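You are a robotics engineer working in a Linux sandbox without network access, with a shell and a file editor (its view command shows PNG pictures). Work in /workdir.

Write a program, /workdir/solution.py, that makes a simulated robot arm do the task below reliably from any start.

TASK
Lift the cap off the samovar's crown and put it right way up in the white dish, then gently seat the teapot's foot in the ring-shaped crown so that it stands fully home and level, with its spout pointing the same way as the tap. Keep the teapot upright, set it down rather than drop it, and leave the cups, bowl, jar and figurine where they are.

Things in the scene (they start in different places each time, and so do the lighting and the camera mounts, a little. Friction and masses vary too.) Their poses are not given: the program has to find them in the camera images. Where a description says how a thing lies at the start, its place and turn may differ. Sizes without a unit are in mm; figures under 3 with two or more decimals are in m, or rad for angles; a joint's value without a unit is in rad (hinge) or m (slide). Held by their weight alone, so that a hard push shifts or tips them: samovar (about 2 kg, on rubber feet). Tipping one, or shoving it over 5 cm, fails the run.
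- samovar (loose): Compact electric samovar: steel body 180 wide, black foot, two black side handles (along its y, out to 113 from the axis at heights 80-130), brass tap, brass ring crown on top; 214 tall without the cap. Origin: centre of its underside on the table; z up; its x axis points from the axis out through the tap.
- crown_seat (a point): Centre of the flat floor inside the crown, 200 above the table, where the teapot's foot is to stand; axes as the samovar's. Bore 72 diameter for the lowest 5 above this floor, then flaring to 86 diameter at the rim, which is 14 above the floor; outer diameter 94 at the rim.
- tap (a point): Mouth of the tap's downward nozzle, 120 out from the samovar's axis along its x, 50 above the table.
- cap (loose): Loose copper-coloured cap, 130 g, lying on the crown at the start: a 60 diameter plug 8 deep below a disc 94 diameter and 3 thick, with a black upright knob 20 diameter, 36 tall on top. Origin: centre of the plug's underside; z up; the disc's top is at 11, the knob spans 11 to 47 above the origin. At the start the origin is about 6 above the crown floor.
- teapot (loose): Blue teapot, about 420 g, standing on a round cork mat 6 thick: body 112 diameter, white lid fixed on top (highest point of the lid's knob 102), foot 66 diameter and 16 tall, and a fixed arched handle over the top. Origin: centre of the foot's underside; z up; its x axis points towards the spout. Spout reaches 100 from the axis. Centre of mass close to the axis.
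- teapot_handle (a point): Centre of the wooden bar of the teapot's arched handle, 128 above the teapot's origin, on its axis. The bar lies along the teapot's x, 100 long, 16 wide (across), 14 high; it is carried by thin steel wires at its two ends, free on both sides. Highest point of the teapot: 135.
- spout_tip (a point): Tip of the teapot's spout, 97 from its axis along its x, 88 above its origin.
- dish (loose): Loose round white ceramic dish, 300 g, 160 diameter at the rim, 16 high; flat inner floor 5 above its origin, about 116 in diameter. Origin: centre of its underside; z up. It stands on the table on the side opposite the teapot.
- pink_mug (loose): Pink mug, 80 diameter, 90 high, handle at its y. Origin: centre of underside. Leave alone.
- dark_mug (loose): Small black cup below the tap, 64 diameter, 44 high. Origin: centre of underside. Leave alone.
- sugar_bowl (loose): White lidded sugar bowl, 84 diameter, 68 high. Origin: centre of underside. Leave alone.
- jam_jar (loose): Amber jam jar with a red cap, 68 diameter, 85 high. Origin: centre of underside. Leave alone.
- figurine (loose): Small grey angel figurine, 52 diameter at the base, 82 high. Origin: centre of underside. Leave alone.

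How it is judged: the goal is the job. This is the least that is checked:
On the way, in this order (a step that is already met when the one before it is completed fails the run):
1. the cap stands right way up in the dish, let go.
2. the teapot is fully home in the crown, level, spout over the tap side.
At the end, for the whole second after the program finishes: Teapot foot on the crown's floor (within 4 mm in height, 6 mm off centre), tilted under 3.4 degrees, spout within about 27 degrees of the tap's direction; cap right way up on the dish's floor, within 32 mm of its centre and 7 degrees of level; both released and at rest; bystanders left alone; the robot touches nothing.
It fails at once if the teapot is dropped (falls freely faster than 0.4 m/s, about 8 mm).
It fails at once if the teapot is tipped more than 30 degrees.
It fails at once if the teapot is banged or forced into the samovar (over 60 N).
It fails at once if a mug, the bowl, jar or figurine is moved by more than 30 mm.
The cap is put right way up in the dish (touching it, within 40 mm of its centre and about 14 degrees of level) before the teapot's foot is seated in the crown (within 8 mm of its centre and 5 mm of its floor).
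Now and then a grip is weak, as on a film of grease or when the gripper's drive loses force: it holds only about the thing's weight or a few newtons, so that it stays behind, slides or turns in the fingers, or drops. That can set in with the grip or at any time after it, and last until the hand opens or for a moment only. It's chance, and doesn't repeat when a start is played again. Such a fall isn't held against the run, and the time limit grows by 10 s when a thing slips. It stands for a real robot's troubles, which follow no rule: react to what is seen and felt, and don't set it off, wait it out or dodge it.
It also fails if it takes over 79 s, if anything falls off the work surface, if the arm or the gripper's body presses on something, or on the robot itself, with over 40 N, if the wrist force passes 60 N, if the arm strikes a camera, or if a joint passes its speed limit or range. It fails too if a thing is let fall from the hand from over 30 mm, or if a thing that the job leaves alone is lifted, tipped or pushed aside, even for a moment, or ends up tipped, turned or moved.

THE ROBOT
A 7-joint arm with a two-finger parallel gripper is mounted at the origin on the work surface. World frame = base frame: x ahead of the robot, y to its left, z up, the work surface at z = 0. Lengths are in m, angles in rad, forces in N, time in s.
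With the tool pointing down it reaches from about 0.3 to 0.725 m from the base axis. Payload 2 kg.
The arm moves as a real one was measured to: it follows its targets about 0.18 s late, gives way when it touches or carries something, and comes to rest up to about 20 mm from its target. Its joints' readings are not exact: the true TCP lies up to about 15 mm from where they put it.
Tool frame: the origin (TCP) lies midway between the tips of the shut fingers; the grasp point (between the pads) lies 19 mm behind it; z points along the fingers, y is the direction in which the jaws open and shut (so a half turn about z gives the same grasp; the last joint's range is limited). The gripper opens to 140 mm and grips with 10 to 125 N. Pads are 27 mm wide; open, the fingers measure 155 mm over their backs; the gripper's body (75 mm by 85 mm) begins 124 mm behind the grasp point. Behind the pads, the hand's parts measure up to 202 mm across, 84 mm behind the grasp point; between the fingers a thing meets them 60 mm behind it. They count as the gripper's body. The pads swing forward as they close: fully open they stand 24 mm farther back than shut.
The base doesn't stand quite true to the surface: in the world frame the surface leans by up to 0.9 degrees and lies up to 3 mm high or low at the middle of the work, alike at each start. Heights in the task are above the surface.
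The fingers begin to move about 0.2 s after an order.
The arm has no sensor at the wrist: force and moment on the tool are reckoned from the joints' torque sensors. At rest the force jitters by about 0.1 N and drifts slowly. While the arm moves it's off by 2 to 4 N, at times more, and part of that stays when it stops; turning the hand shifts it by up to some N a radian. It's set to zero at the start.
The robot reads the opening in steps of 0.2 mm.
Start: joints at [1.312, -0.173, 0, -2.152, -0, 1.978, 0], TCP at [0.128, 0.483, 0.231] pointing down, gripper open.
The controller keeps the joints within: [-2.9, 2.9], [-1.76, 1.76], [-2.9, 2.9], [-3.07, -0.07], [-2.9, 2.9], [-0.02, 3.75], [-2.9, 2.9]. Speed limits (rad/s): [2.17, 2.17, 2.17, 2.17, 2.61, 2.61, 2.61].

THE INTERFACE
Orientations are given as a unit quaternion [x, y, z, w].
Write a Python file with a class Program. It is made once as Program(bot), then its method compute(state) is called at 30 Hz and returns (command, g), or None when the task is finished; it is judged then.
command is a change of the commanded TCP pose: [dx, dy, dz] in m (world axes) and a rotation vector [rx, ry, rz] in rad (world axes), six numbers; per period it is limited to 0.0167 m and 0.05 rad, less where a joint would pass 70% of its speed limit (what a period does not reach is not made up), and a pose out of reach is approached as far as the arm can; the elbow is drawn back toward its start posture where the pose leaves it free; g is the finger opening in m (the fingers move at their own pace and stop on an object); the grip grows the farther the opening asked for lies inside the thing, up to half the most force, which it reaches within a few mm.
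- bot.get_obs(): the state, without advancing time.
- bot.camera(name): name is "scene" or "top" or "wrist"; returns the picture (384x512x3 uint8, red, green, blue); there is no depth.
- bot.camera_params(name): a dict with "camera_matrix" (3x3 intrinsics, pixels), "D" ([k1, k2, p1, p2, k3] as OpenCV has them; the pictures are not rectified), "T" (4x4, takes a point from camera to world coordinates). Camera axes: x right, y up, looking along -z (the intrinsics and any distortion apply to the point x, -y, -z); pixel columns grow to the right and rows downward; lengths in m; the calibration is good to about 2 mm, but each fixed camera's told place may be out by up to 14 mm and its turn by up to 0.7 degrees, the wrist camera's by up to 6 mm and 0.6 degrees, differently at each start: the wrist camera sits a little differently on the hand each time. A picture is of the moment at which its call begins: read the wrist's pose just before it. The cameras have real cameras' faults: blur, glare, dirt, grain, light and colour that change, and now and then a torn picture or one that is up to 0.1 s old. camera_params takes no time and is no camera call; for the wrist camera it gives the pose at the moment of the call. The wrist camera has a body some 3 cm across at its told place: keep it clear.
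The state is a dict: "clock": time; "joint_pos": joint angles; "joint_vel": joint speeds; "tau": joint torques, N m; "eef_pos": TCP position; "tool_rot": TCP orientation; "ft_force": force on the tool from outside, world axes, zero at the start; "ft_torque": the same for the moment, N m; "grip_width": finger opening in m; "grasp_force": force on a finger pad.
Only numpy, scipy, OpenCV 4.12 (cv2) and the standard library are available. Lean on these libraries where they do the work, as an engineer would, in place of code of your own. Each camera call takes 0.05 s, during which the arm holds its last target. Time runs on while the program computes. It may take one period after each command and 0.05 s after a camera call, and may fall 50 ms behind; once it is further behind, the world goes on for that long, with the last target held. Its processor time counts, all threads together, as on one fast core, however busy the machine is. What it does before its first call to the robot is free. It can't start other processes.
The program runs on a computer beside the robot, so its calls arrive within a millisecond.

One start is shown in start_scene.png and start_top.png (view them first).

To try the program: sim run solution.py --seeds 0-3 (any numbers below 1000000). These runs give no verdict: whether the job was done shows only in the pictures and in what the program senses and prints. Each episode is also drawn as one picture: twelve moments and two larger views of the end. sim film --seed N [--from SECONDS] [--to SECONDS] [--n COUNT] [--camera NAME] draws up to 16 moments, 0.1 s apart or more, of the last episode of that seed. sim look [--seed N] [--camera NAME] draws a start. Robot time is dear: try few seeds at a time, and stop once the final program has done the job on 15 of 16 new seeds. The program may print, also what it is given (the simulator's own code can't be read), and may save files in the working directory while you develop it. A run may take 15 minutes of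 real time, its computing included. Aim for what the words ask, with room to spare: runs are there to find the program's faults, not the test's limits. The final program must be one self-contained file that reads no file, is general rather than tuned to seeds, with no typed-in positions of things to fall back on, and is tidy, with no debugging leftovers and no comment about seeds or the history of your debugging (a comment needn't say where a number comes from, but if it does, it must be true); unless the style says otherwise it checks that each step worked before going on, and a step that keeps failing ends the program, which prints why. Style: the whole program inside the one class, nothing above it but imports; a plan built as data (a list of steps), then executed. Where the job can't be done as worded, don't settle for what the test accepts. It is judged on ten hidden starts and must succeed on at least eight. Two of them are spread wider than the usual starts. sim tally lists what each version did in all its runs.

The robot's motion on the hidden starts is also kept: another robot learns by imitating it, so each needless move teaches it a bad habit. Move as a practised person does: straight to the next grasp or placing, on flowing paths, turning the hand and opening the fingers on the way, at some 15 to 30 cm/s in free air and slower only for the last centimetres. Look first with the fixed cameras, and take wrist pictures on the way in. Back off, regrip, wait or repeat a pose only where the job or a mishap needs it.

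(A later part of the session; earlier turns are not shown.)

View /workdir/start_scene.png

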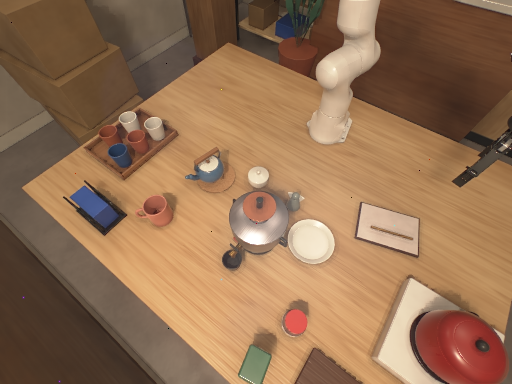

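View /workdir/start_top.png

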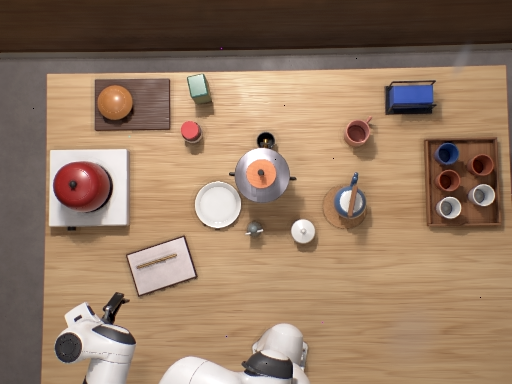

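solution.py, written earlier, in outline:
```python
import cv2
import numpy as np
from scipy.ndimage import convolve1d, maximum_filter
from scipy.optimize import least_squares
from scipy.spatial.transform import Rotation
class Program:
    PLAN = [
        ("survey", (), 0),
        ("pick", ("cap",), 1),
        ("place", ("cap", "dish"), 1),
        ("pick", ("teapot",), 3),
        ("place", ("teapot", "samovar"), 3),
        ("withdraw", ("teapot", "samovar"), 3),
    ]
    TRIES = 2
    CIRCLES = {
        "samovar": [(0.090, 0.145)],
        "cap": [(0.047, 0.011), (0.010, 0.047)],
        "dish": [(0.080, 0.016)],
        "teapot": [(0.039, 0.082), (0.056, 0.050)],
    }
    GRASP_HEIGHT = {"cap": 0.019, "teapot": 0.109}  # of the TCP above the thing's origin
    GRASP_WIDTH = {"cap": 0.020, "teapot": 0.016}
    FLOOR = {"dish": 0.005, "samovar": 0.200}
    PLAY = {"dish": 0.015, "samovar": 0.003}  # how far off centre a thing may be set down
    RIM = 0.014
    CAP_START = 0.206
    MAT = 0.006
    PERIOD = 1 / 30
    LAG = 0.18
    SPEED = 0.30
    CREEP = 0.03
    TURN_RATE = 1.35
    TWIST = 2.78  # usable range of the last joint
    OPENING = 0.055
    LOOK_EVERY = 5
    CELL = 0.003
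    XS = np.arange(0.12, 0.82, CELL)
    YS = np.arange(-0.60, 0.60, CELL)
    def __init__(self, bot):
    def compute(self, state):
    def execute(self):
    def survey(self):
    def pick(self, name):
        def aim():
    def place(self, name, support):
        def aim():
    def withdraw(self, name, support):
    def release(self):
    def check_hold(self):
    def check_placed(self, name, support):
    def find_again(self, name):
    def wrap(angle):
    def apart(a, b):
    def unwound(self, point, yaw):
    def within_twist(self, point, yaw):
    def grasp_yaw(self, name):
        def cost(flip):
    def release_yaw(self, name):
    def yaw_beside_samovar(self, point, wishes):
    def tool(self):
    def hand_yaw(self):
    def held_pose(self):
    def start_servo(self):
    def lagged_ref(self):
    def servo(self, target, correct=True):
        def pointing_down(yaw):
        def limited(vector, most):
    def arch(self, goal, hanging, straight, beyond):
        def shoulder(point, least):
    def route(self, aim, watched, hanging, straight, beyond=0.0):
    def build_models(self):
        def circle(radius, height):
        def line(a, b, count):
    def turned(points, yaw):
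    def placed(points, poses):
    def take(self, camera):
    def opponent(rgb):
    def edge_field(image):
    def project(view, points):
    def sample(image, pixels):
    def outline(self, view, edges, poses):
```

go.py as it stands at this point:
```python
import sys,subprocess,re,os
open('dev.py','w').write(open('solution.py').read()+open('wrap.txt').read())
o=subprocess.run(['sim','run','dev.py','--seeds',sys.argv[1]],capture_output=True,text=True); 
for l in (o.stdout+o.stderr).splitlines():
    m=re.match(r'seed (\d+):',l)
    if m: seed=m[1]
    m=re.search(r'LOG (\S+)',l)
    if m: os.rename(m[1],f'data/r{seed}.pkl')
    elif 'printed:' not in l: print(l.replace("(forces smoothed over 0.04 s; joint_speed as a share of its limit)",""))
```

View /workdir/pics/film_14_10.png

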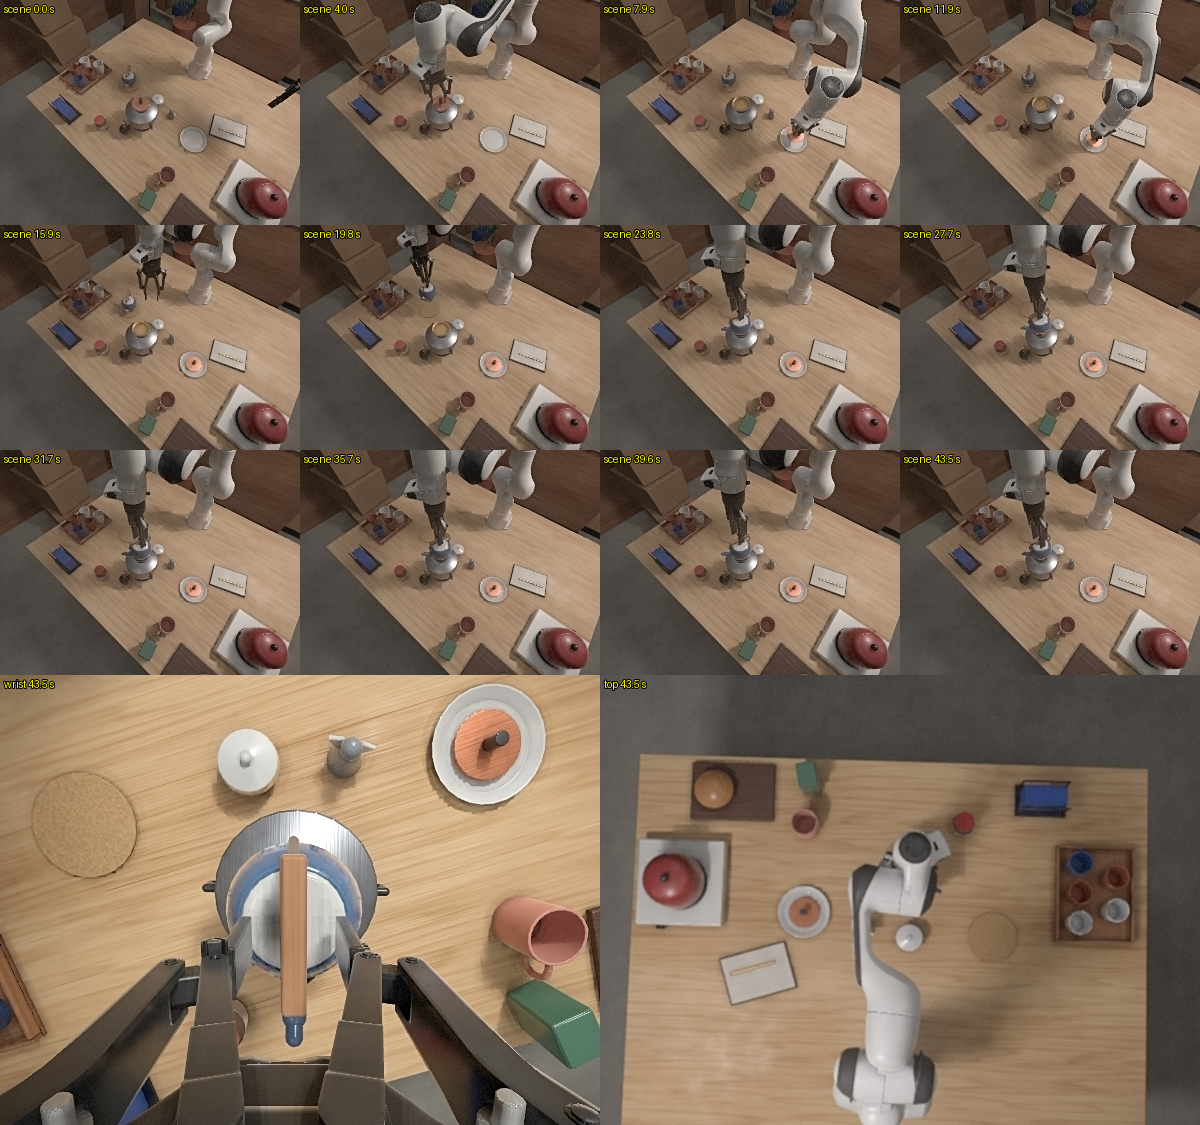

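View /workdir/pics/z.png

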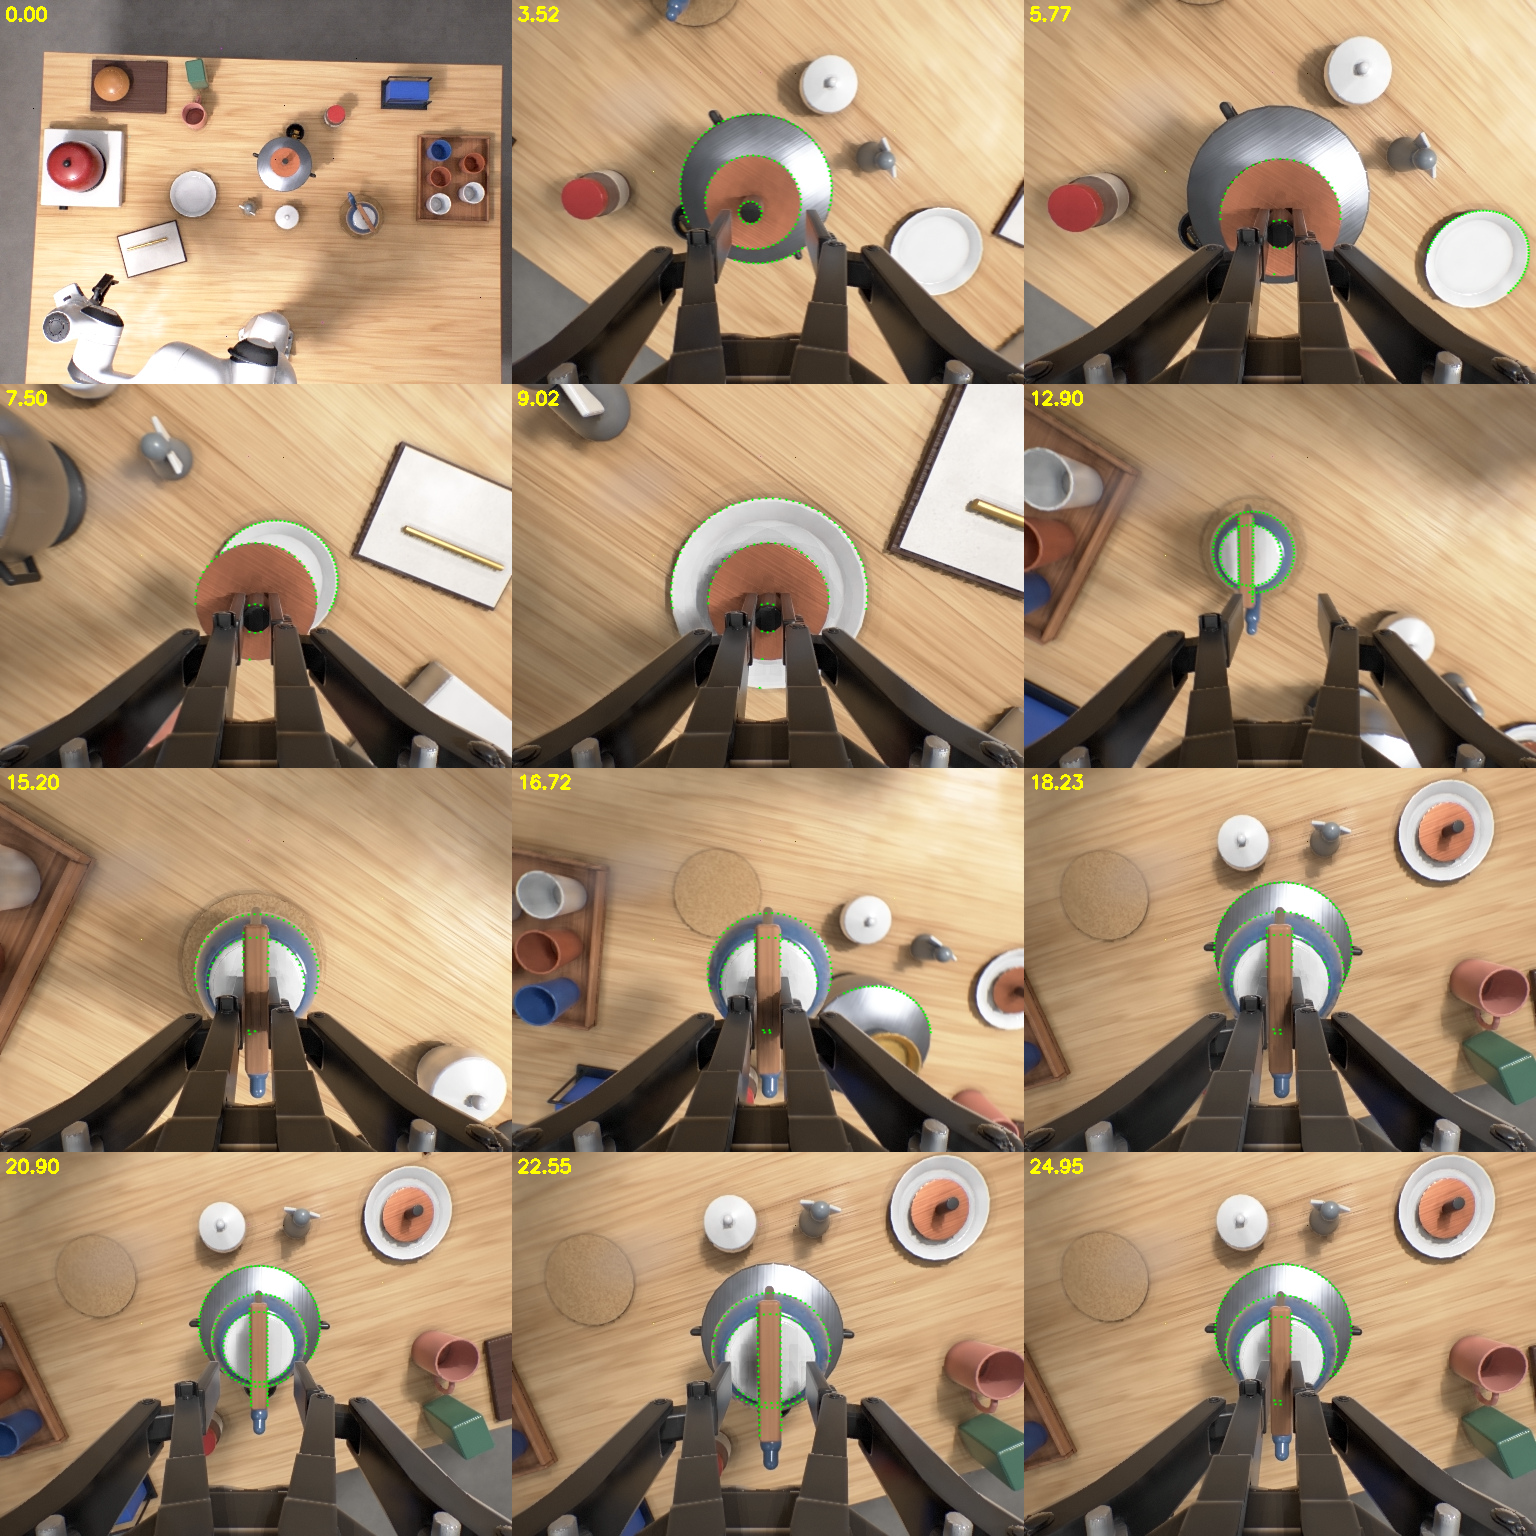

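```bash
cd /workdir; cat > t2.py <<'E'
import sys,pickle,cv2,numpy as np
from solution import Program
log,pics=pickle.load(open(f'data/r{sys.argv[1]}.pkl','rb')); P=Program(None)
out=[]
for t in map(float,sys.argv[2:]):
    p=min(pics,key=lambda p:abs(p['st']['clock']-t)); im=cv2.resize(cv2.imdecode(p['im'],1),None,fx=4,fy=4,interpolation=cv2.INTER_CUBIC)
    for n,ed,g,r,m in p['fits']:
        for u in P.outline(p,ed,r)[0]: cv2.circle(im,tuple(np.round(u*4+1.5).astype(int)),1,(0,255,0),-1)
        if n=='teapot':
            for u in P.project(p,P.placed(np.array([[x,y,.135] for x in(-.05,.05) for y in (-.008,0,.008)]),r)): cv2.circle(im,tuple(np.round(u*4+1.5).astype(int)),2,(255,0,0),-1)
    out.append(im[440:1320,730:1330])
cv2.imwrite('pics/z.png',np.vstack([np.hstack(out[r:r+3]) for r in range(0,len(out),3)])[...,::-1])
E
python3 t2.py 10 13.33 13.98 15.2 18.97 19.82 22.77; python3 an.py 10 l 19.0 19.8 1;python3 an.py 10 l 23.4 24.3 1
```

View /workdir/pics/z.png

```text
19.02 place          [ 589.7  -58.6  311.4] err [   4.7   -0.7   -1.7] tilt [  -0.6    0.1] F [   1.2    0.4   -1.4] g 0 14.2 61N q7 0.22
19.05 place          [ 589.2  -58.6  310.6] err [   4.3   -0.7   -1.3] tilt [  -0.6    0.0] F [   0.9    1.3   -0.4] g 0 14.2 61N q7 0.22
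19.08 place          [ 588.4  -58.5  310.0] err [   3.5   -0.7   -0.8] tilt [  -0.7    0.0] F [   1.3    1.8   -1.7] g 0 14.2 61N q7 0.22
19.12 place          [ 587.7  -58.3  309.4] err [   2.8   -0.5   -0.3] tilt [  -0.7    0.0] F [   2.0    1.1   -2.4] g 0 14.2 61N q7 0.22
19.15 place          [ 587.2  -58.2  308.9] err [   2.3   -0.5   -0.3] tilt [  -0.7    0.0] F [   2.0    1.5   -3.1] g 0 14.2 61N q7 0.22
19.23 place          [ 586.5  -57.9  307.3] err [   1.6   -0.3    0.0] tilt [  -0.6   -0.0] F [   1.8    2.0   -2.3] g 0 14.2 61N q7 0.22
19.27 place          [ 586.3  -57.9  306.5] err [   1.5   -0.4    0.3] tilt [  -0.5   -0.1] F [   1.7    2.1   -1.0] g 0 14.2 61N q7 0.22
19.30 place          [ 586.0  -57.8  305.7] err [   1.1   -0.3    0.6] tilt [  -0.5   -0.1] F [   1.4    3.5   -1.1] g 0 14.2 61N q7 0.22
19.33 place          [ 585.6  -57.5  304.9] err [   0.7   -0.1    0.9] tilt [  -0.6   -0.1] F [   1.5    2.9   -1.5] g 0 14.2 61N q7 0.22
19.37 place          [ 585.4  -57.4  304.0] err [   0.5    0.0    0.5] tilt [  -0.6   -0.1] F [   1.3    1.8   -2.3] g 0 14.2 61N q7 0.22
19.45 place          [ 585.6  -57.2  303.1] err [   0.7    0.1    1.3] tilt [  -0.4   -0.1] F [   1.9    1.9   -1.8] g 0 14.2 61N q7 0.22
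19.48 place/release  [ 585.6  -57.2  302.9] err [   0.7    0.1    2.2] tilt [  -0.4   -0.1] F [   0.6    1.2    3.3] g 55 14.2 62N q7 0.22
19.52 place/release  [ 585.5  -57.2  303.0] err [   0.7    0.1    3.4] tilt [  -0.3   -0.1] F [   1.4    1.0   -1.0] g 55 14.2 61N q7 0.22
19.55 place/release  [ 585.4  -57.1  302.9] err [   0.5    0.1    4.3] tilt [  -0.3   -0.1] F [   0.9    0.5    1.5] g 55 14.2 61N q7 0.22
19.58 place/release  [ 585.3  -57.1  302.9] err [   0.5    0.1    4.7] tilt [  -0.3   -0.2] F [   1.3    0.7   -0.5] g 55 14.2 61N q7 0.22
19.62 place/release  [ 585.2  -57.1  302.9] err [   0.4    0.1    5.1] tilt [  -0.2   -0.2] F [   1.4    1.3   -0.7] g 55 14.2 61N q7 0.22
19.65 place/release  [ 585.2  -57.1  302.9] err [   0.3    0.2    4.4] tilt [  -0.2   -0.2] F [   1.4    1.3   -1.2] g 55 14.2 61N q7 0.22
19.68 place/release  [ 585.1  -57.1  302.9] err [   0.3    0.2    3.3] tilt [  -0.2   -0.2] F [   1.5    1.3   -1.1] g 55 14.2 61N q7 0.22
19.72 place/release  [ 585.2  -57.1  302.8] err [   0.3    0.2    2.7] tilt [  -0.2   -0.2] F [   1.6    0.4    0.0] g 55 20.1 0N q7 0.22
19.75 place/release  [ 585.4  -57.3  303.0] err [   0.5    0.0    2.6] tilt [  -0.2   -0.2] F [   0.8    0.2   -0.1] g 55 28.2 0N q7 0.22
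19.78 place/release  [ 585.6  -57.5  303.2] err [   0.8   -0.2    2.7] tilt [  -0.1   -0.2] F [   0.5    1.5    0.5] g 55 36.5 0N q7 0.22
23.42 pick           [ 581.6  -58.0  308.5] err [  -1.3   -0.7   -0.0] tilt [  -0.3   -0.4] F [   1.6    1.3    0.3] g 0 23.5 0N q7 0.22
23.45 pick           [ 581.7  -57.9  308.5] err [  -1.1   -0.6    0.0] tilt [  -0.3   -0.4] F [   1.7    1.5   -0.3] g 0 19.5 0N q7 0.22
23.48 pick           [ 582.0  -57.7  308.6] err [  -0.9   -0.4    0.1] tilt [  -0.2   -0.4] F [   1.4    0.4   -0.6] g 0 15.7 7N q7 0.22
23.52 place          [ 582.2  -57.2  308.8] err [  -0.7    0.1    0.3] tilt [  -0.2   -0.4] F [   0.7    1.2   -1.2] g 0 13.8 61N q7 0.22
23.55 place          [ 582.0  -56.9  308.7] err [  -0.8    0.4    0.2] tilt [  -0.2   -0.4] F [   1.9    1.1    0.7] g 0 13.8 61N q7 0.22
23.58 place          [ 582.0  -56.8  308.7] err [  -0.8    0.5    0.2] tilt [  -0.2   -0.4] F [   1.8    1.1    0.3] g 0 13.8 61N q7 0.22
23.62 place          [ 582.0  -56.9  308.7] err [  -0.8    0.4    0.2] tilt [  -0.2   -0.4] F [   2.0    1.2    0.3] g 0 13.8 61N q7 0.22
23.70 place          [ 582.1  -56.9  308.7] err [  -0.8    0.4    0.2] tilt [  -0.2   -0.4] F [   2.5    2.1   -0.9] g 0 13.8 61N q7 0.22
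23.73 place          [ 582.1  -56.8  308.6] err [  -0.8    0.5    0.0] tilt [  -0.2   -0.4] F [   2.6    1.8   -1.5] g 0 14.9 33N q7 0.22
23.77 place          [ 582.1  -56.7  308.5] err [  -0.8    0.6   -0.3] tilt [  -0.2   -0.4] F [   2.5    1.9   -1.2] g 0 15.2 21N q7 0.22
23.80 place          [ 582.1  -56.5  308.5] err [  -0.8    0.8   -0.7] tilt [  -0.2   -0.4] F [   2.9    1.7   -1.2] g 0 15.4 18N q7 0.22
23.83 place          [ 582.1  -56.4  308.5] err [  -0.8    0.9   -1.0] tilt [  -0.2   -0.4] F [   2.6    1.5   -1.8] g 0 15.4 18N q7 0.22
23.92 place          [ 582.1  -56.5  308.6] err [  -0.8    0.8   -2.6] tilt [  -0.2   -0.4] F [   2.8    1.5   -1.9] g 0 15.4 17N q7 0.22
23.95 place          [ 582.1  -56.5  308.8] err [  -0.8    0.8   -4.1] tilt [  -0.2   -0.4] F [   2.3    1.7   -1.7] g 0 15.4 17N q7 0.22
23.98 place          [ 582.1  -56.6  309.1] err [  -0.8    0.7   -5.9] tilt [  -0.2   -0.4] F [   2.2    2.3   -1.5] g 0 15.4 17N q7 0.22
24.02 place          [ 582.1  -56.6  309.6] err [  -0.7    0.7   -7.8] tilt [  -0.1   -0.4] F [   1.4    1.4   -1.7] g 0 15.4 17N q7 0.22
24.05 place          [ 582.1  -56.6  310.3] err [  -0.7    0.7   -8.3] tilt [  -0.0   -0.4] F [   1.4    0.7   -2.0] g 0 15.4 17N q7 0.22
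24.13 place          [ 582.7  -56.7  313.4] err [  -0.1    0.5  -10.3] tilt [   0.2   -0.4] F [   1.4    1.4   -3.7] g 0 15.4 15N q7 0.22
24.17 place          [ 582.9  -56.8  315.3] err [   0.1    0.5  -11.6] tilt [   0.4   -0.4] F [   2.6    1.5   -4.0] g 0 15.4 15N q7 0.22
24.20 place          [ 583.0  -56.8  317.6] err [   0.2    0.4  -12.5] tilt [   0.5   -0.4] F [   2.1    2.3   -3.1] g 0 15.4 14N q7 0.22
24.23 place          [ 583.1  -56.9  319.9] err [   0.3    0.2  -13.0] tilt [   0.6   -0.5] F [   3.1    2.0   -1.6] g 0 15.4 13N q7 0.22
24.27 place          [ 583.1  -57.0  322.3] err [   0.4    0.1  -11.7] tilt [   0.6   -0.5] F [   2.2    1.6   -0.6] g 0 15.4 12N q7 0.22
```

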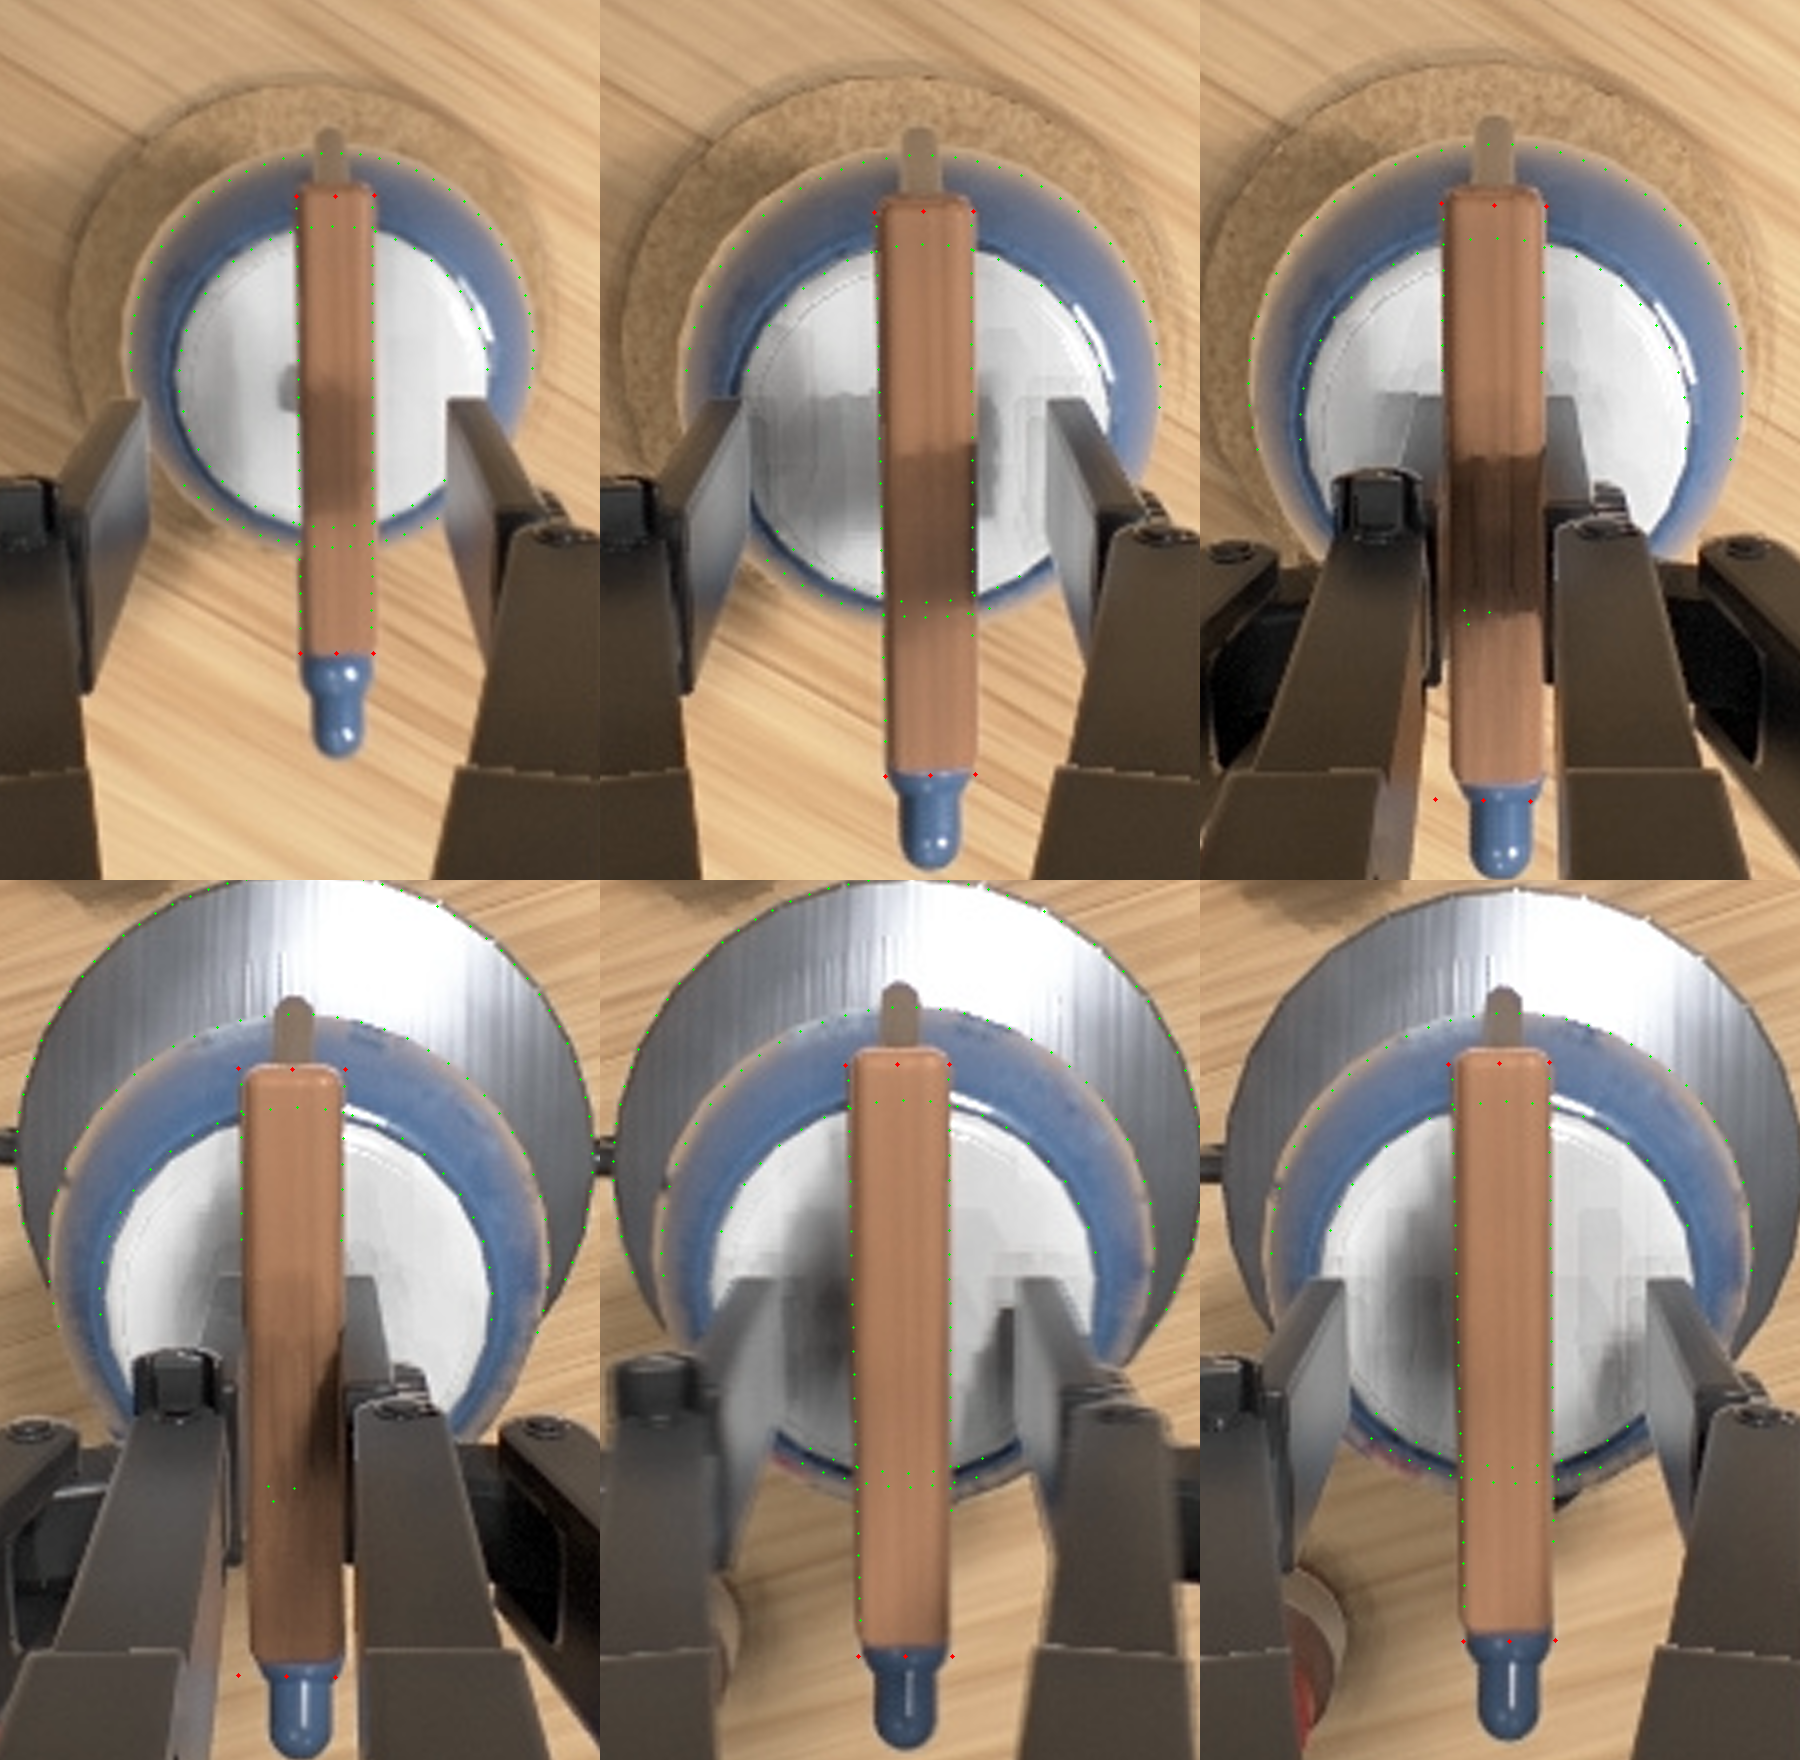

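```bash
cd /workdir; cat > t3.py <<'E'
import sys,pickle,cv2,numpy as np
from solution import Program
np.set_printoptions(linewidth=220,formatter={'float':lambda x:'%6.1f'%x})
P=Program(None)
def line(a,b,n):
    d=np.subtract(b,a); return np.c_[np.linspace(a,b,n),np.tile(d/np.linalg.norm(d),(n,1))]
bar=np.vstack([line((-.046,s*.008,.130),(.046,s*.008,.130),20) for s in(-1,1)]+[line((s*.05,-.005,.132),(s*.05,.005,.132),8) for s in(-1,1)])
a=np.linspace(0,2*np.pi,60,endpoint=False); a=a[abs(np.sin(a))>.33]
lid=np.c_[.038*np.cos(a),.038*np.sin(a),.082+0*a,-np.sin(a),np.cos(a),0*a]
log,pics=pickle.load(open('data/r10.pkl','rb'))
for p in pics:
  for n,ed,g,r,m in p['fits']:
    if n=='teapot' and p['st']['clock']<24:
        rgb=cv2.GaussianBlur(cv2.imdecode(p['im'],1).astype(np.float32),(0,0),.8); v=dict(p,rgb=rgb/float(rgb.mean()+8)); v['image']=P.opponent(v['rgb']); v['field']=P.edge_field(v['image'])
        P.state=p['st']
        b,mb=P.fit(v,bar,r,.004,.1); seen=P.unhidden(v,P.outline(v,lid,r)[0],None); l,ml=P.fit(v,lid[seen],r,.004,.1)
        C=v['T'][:3,3]; c=l[:3]+[0,0,.082]-C; k=(b[:2]-C[:2])@c[:2]/(c[:2]@c[:2])
        print('%.2f'%p['st']['clock'],b*[1e3,1e3,1e3,57.3],'%.2f'%mb,l[:3]*1e3,'%.2f'%ml,'lid r %.1f z %.1f'%(38*k,(C[2]+k*c[2]-b[2])*1e3),'hang %.1f'%((p['st']['eef_pos'][2]-b[2])*1e3),p['held'])
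E
python3 t3.py
cat > t4.py <<'E'
import sys,pickle,numpy as np
from scipy.spatial.transform import Rotation as R
np.set_printoptions(precision=2,suppress=True,linewidth=200)
DH=[(0,0,.333),(0,-1,0),(0,1,.316),(.0825,1,0),(-.0825,-1,.384),(0,1,0),(.088,1,0)]
def jac(q,p):
    o=np.zeros(3);r=np.eye(3);J=[]
    for (a,al,d),t in zip(DH,q):
        o=o+a*r[:,0]; r=r@R.from_euler('XZ',[al*np.pi/2,t]).as_matrix(); o=o+d*r[:,2]; J.append(np.r_[np.cross(r[:,2],p-o),r[:,2]])
    return np.array(J).T,o,r
for seed in sys.argv[1:]:
  log,_=pickle.load(open(f'data/r{seed}.pkl','rb'))
  t=np.array([e['st']['clock'] for e in log]); ref=np.array([e['ref'] for e in log]); tr=np.array([e['trim'] for e in log])
  Js=[jac(e['st']['joint_pos'],e['st']['eef_pos']) for e in log]; print(Js[99][2].T@(log[99]['st']['eef_pos']-Js[99][1])*1e3); Js=[j[0] for j in Js]
  W=np.array([1,1,1,.3,.3,.3])
  for lag in(.18,.21):
   for eps in (.002,.006):
    I=lambda A:np.array([np.interp(t-lag,t,c) for c in A.T]).T
    s=np.zeros(7);S=[]
    for i in range(len(t)):
        d=ref[i]-ref[max(i-1,0)]; J=Js[i].copy(); J[:,2]=0; dq=np.linalg.pinv(J)@np.r_[d[:3],0,0,d[3]]; s=np.clip(s+dq/eps,-1,1); S.append(s)
    S=I(np.array(S)); rl=I(ref); tl=I(tr);A=[];b=[]; V=np.gradient(rl,t,axis=0)
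    for i,e in enumerate(log):
        err=np.r_[e['st']['eef_pos']-rl[i,:3]-tl[i,:3],(R.from_quat(e['st']['tool_rot'])*(R.from_rotvec(tl[i,3:])*R.from_euler('xz',[np.pi,rl[i,3]])).inv()).as_rotvec()]
        J=Js[i].copy(); J[:,2]=0
        A.append(W[:,None]*np.c_[-J*S[i],-J*e['st']['joint_vel']]); b.append(W*err)
    A=np.vstack(A);b=np.concatenate(b)
    for n in(7,14):
      x=np.linalg.lstsq(A[:,:n],b,rcond=None)[0]; print(lag,eps,x*1e3,b.reshape(-1,6).std(0)*1e3,(b-A[:,:n]@x).reshape(-1,6).std(0)*1e3)
E
python3 t4.py 10
```

```text
12.25 [ 408.8 -338.5    7.0   32.3] 0.55 [ 409.3 -337.6   10.3] 0.59 lid r 38.1 z 83.8 hang 266.6 None
12.47 [ 409.0 -326.2   10.6   30.5] 0.61 [ 411.5 -328.3   10.7] 0.64 lid r 37.2 z 90.3 hang 260.1 None
12.68 [ 410.2 -325.2   11.0   31.4] 0.67 [ 410.6 -327.3   12.3] 0.73 lid r 37.3 z 90.9 hang 254.5 None
12.90 [ 410.7 -325.9    6.9   31.9] 0.74 [ 410.8 -327.0    9.6] 0.83 lid r 37.8 z 86.5 hang 234.0 None
13.12 [ 414.3 -327.9   -8.1   31.2] 0.69 [ 411.7 -329.5    1.5] 0.81 lid r 39.8 z 75.1 hang 209.4 None
13.33 [ 412.2 -323.4    3.6   31.4] 0.81 [ 411.3 -324.5    8.2] 0.87 lid r 38.8 z 80.2 hang 160.0 None
13.55 [ 412.4 -322.5    4.0   31.6] 0.79 [ 411.5 -323.8    8.3] 0.84 lid r 38.8 z 80.4 hang 130.9 None
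13.77 [ 412.5 -322.2    4.8   31.6] 0.79 [ 411.6 -323.5    8.8] 0.85 lid r 38.9 z 80.0 hang 115.7 None
13.98 [ 412.5 -321.5    4.0   31.7] 0.84 [ 411.5 -322.8    7.9] 0.82 lid r 38.9 z 80.1 hang 108.9 None
14.20 [ 412.5 -322.1    5.2   31.7] 0.83 [ 411.8 -323.2    8.7] 0.87 lid r 38.7 z 80.7 hang 103.0 None
14.98 [ 413.3 -323.3    6.1   31.5] 0.78 [ 412.5 -324.0    9.2] 0.87 lid r 38.6 z 81.2 hang 100.7 teapot
15.20 [ 412.9 -323.4    6.6   31.6] 0.77 [ 412.3 -324.0    9.5] 0.86 lid r 38.5 z 81.8 hang 100.4 teapot
15.42 [ 414.0 -323.4   10.4   31.5] 0.76 [ 413.7 -324.0   12.9] 0.87 lid r 38.3 z 82.4 hang 100.3 teapot
15.63 [ 413.1 -318.8   31.9   31.6] 0.77 [ 413.2 -319.0   34.0] 0.85 lid r 38.0 z 84.0 hang 99.5 teapot
15.85 [ 415.1 -313.5   77.5   31.9] 0.79 [ 415.5 -313.2   78.9] 0.85 lid r 37.8 z 85.0 hang 99.1 teapot
16.07 [ 420.5 -305.4  131.1   28.6] 0.77 [ 421.7 -304.8  131.4] 0.84 lid r 37.3 z 86.4 hang 98.1 teapot
16.28 [ 429.9 -289.1  180.0   22.9] 0.80 [ 432.2 -288.0  178.6] 0.87 lid r 36.7 z 88.9 hang 96.3 teapot
16.50 [ 444.7 -264.0  219.7   16.7] 0.79 [ 447.5 -263.1  217.8] 0.88 lid r 36.4 z 89.9 hang 95.5 teapot
16.72 [ 463.2 -228.0  250.0   10.6] 0.76 [ 466.1 -227.7  248.2] 0.91 lid r 36.4 z 90.0 hang 95.5 teapot
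16.93 [ 488.0 -186.2  265.8    5.1] 0.78 [ 490.7 -186.7  264.2] 0.91 lid r 36.5 z 89.6 hang 95.8 teapot
17.15 [ 517.0 -144.8  267.6   -1.5] 0.80 [ 519.3 -145.1  266.0] 0.92 lid r 36.7 z 88.7 hang 96.3 teapot
17.37 [ 544.4 -105.3  262.9   -6.9] 0.81 [ 546.5 -105.7  261.4] 0.92 lid r 36.8 z 88.0 hang 96.4 teapot
17.58 [ 564.7  -76.8  256.8  -11.5] 0.83 [ 566.5  -77.2  255.3] 0.93 lid r 36.9 z 87.5 hang 96.6 teapot
17.80 [ 575.2  -61.0  249.1  -14.4] 0.84 [ 576.5  -61.5  248.0] 0.94 lid r 37.1 z 86.5 hang 97.1 teapot
18.02 [ 577.4  -56.8  239.6  -16.2] 0.84 [ 578.0  -57.3  239.5] 0.94 lid r 37.5 z 84.8 hang 97.9 teapot
18.23 [ 582.6  -57.0  233.4  -17.0] 0.84 [ 583.3  -57.5  233.1] 0.94 lid r 37.5 z 85.1 hang 97.7 teapot
18.75 [ 587.1  -57.2  219.6  -17.4] 0.84 [ 588.1  -57.8  219.0] 0.94 lid r 37.3 z 85.7 hang 97.4 teapot
18.97 [ 586.8  -57.3  215.3  -17.5] 0.84 [ 587.9  -58.0  214.5] 0.94 lid r 37.2 z 86.1 hang 97.3 teapot
19.18 [ 583.6  -56.8  211.2  -17.6] 0.84 [ 584.7  -57.6  210.3] 0.94 lid r 37.2 z 86.1 hang 97.2 teapot
19.40 [ 582.0  -56.0  206.1  -17.6] 0.83 [ 583.3  -56.8  205.1] 0.95 lid r 37.1 z 86.6 hang 97.1 teapot
19.82 [ 580.2  -54.4  205.3  -17.6] 0.85 [ 581.8  -55.5  205.7] 0.94 lid r 36.9 z 89.4 hang 98.2 None
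20.80 [ 580.0  -56.4  206.1  -17.7] 0.84 [ 582.1  -57.7  203.6] 0.94 lid r 36.8 z 90.0 hang 182.0 None
20.85 [ 579.7  -56.3  206.4  -17.8] 0.83 [ 582.2  -57.7  203.4] 0.94 lid r 36.6 z 91.0 hang 182.8 None
20.90 [ 580.1  -56.4  205.7  -17.7] 0.84 [ 582.1  -57.7  203.6] 0.94 lid r 36.8 z 90.1 hang 183.3 None
21.28 [ 580.0  -56.2  205.4  -17.6] 0.83 [ 582.0  -57.4  203.6] 0.94 lid r 36.7 z 91.3 hang 175.3 None
21.47 [ 580.1  -56.2  205.1  -17.6] 0.84 [ 582.0  -57.4  203.6] 0.94 lid r 36.7 z 91.3 hang 175.2 None
21.68 [ 580.3  -56.3  204.6  -17.6] 0.85 [ 582.0  -57.5  203.5] 0.94 lid r 36.9 z 90.3 hang 176.4 None
21.90 [ 580.0  -56.2  203.5  -17.6] 0.86 [ 581.5  -57.4  202.7] 0.94 lid r 36.9 z 90.2 hang 175.1 None
22.12 [ 580.2  -55.9  204.9  -17.6] 0.85 [ 581.9  -57.1  203.8] 0.94 lid r 36.8 z 90.6 hang 156.8 None
22.33 [ 580.4  -55.2  204.2  -17.2] 0.83 [ 581.8  -56.4  204.6] 0.94 lid r 36.9 z 90.1 hang 131.8 None
22.55 [ 580.3  -54.8  204.9  -17.4] 0.84 [ 581.8  -56.0  205.0] 0.94 lid r 36.8 z 90.1 hang 112.7 None
22.77 [ 580.3  -54.6  204.7  -17.4] 0.85 [ 581.8  -55.8  205.2] 0.93 lid r 36.9 z 89.8 hang 104.6 None
23.65 [ 579.5  -55.9  206.4  -17.7] 0.84 [ 581.6  -56.8  204.2] 0.94 lid r 36.7 z 88.5 hang 102.3 teapot
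23.87 [ 579.5  -55.3  206.5  -17.6] 0.84 [ 581.6  -56.5  204.3] 0.94 lid r 36.6 z 88.7 hang 102.1 teapot
[  0.    -0.   350.87]
0.18 0.002 [ 3.88  3.68  0.    6.72  9.94  9.9  14.75] [5.54 5.69 6.9  3.83 3.36 4.58] [4.85 4.48 6.09 3.05 3.35 3.87]
0.18 0.002 [  1.64   0.38  -0.    -1.35  12.48   2.75  11.06  51.52  77.44  -0.   100.9    2.99  91.98  48.7 ] [5.54 5.69 6.9  3.83 3.36 4.58] [3.23 2.61 4.5  2.66 3.19 3.59]
0.18 0.006 [ 4.3   4.19 -0.    6.74  6.46 10.92 16.79] [5.54 5.69 6.9  3.83 3.36 4.58] [4.87 4.46 5.92 3.81 3.33 3.39]
0.18 0.006 [  0.35   0.27  -0.    -1.43   5.67   4.02  12.53  51.14  77.23  -0.   100.77  43.39  87.62  41.81] [5.54 5.69 6.9  3.83 3.36 4.58] [3.11 3.29 4.52 3.67 3.11 2.93]
0.21 0.002 [-0.35  1.99 -0.    4.3   9.58  7.76 11.97] [4.57 3.77 5.   3.8  3.29 4.26] [4.02 3.03 4.54 3.01 3.11 3.24]
0.21 0.002 [ -0.46   0.13   0.    -1.75  11.94   2.62   9.83  11.95  47.63   0.    71.84 -26.54  61.    23.79] [4.57 3.77 5.   3.8  3.29 4.26] [3.05 2.31 4.37 2.7  3.12 3.17]
0.21 0.006 [-0.11  2.25 -0.    4.34  4.83  8.71 13.3 ] [4.57 3.77 5.   3.8  3.29 4.26] [3.93 3.52 4.45 3.77 3.05 2.6 ]
0.21 0.006 [-0.67 -0.02  0.   -1.71  5.02  4.07 11.28  9.52 47.45  0.   71.25 15.56 56.07 18.08] [4.57 3.77 5.   3.8  3.29 4.26] [2.91 3.13 4.39 3.68 3.02 2.45]
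```

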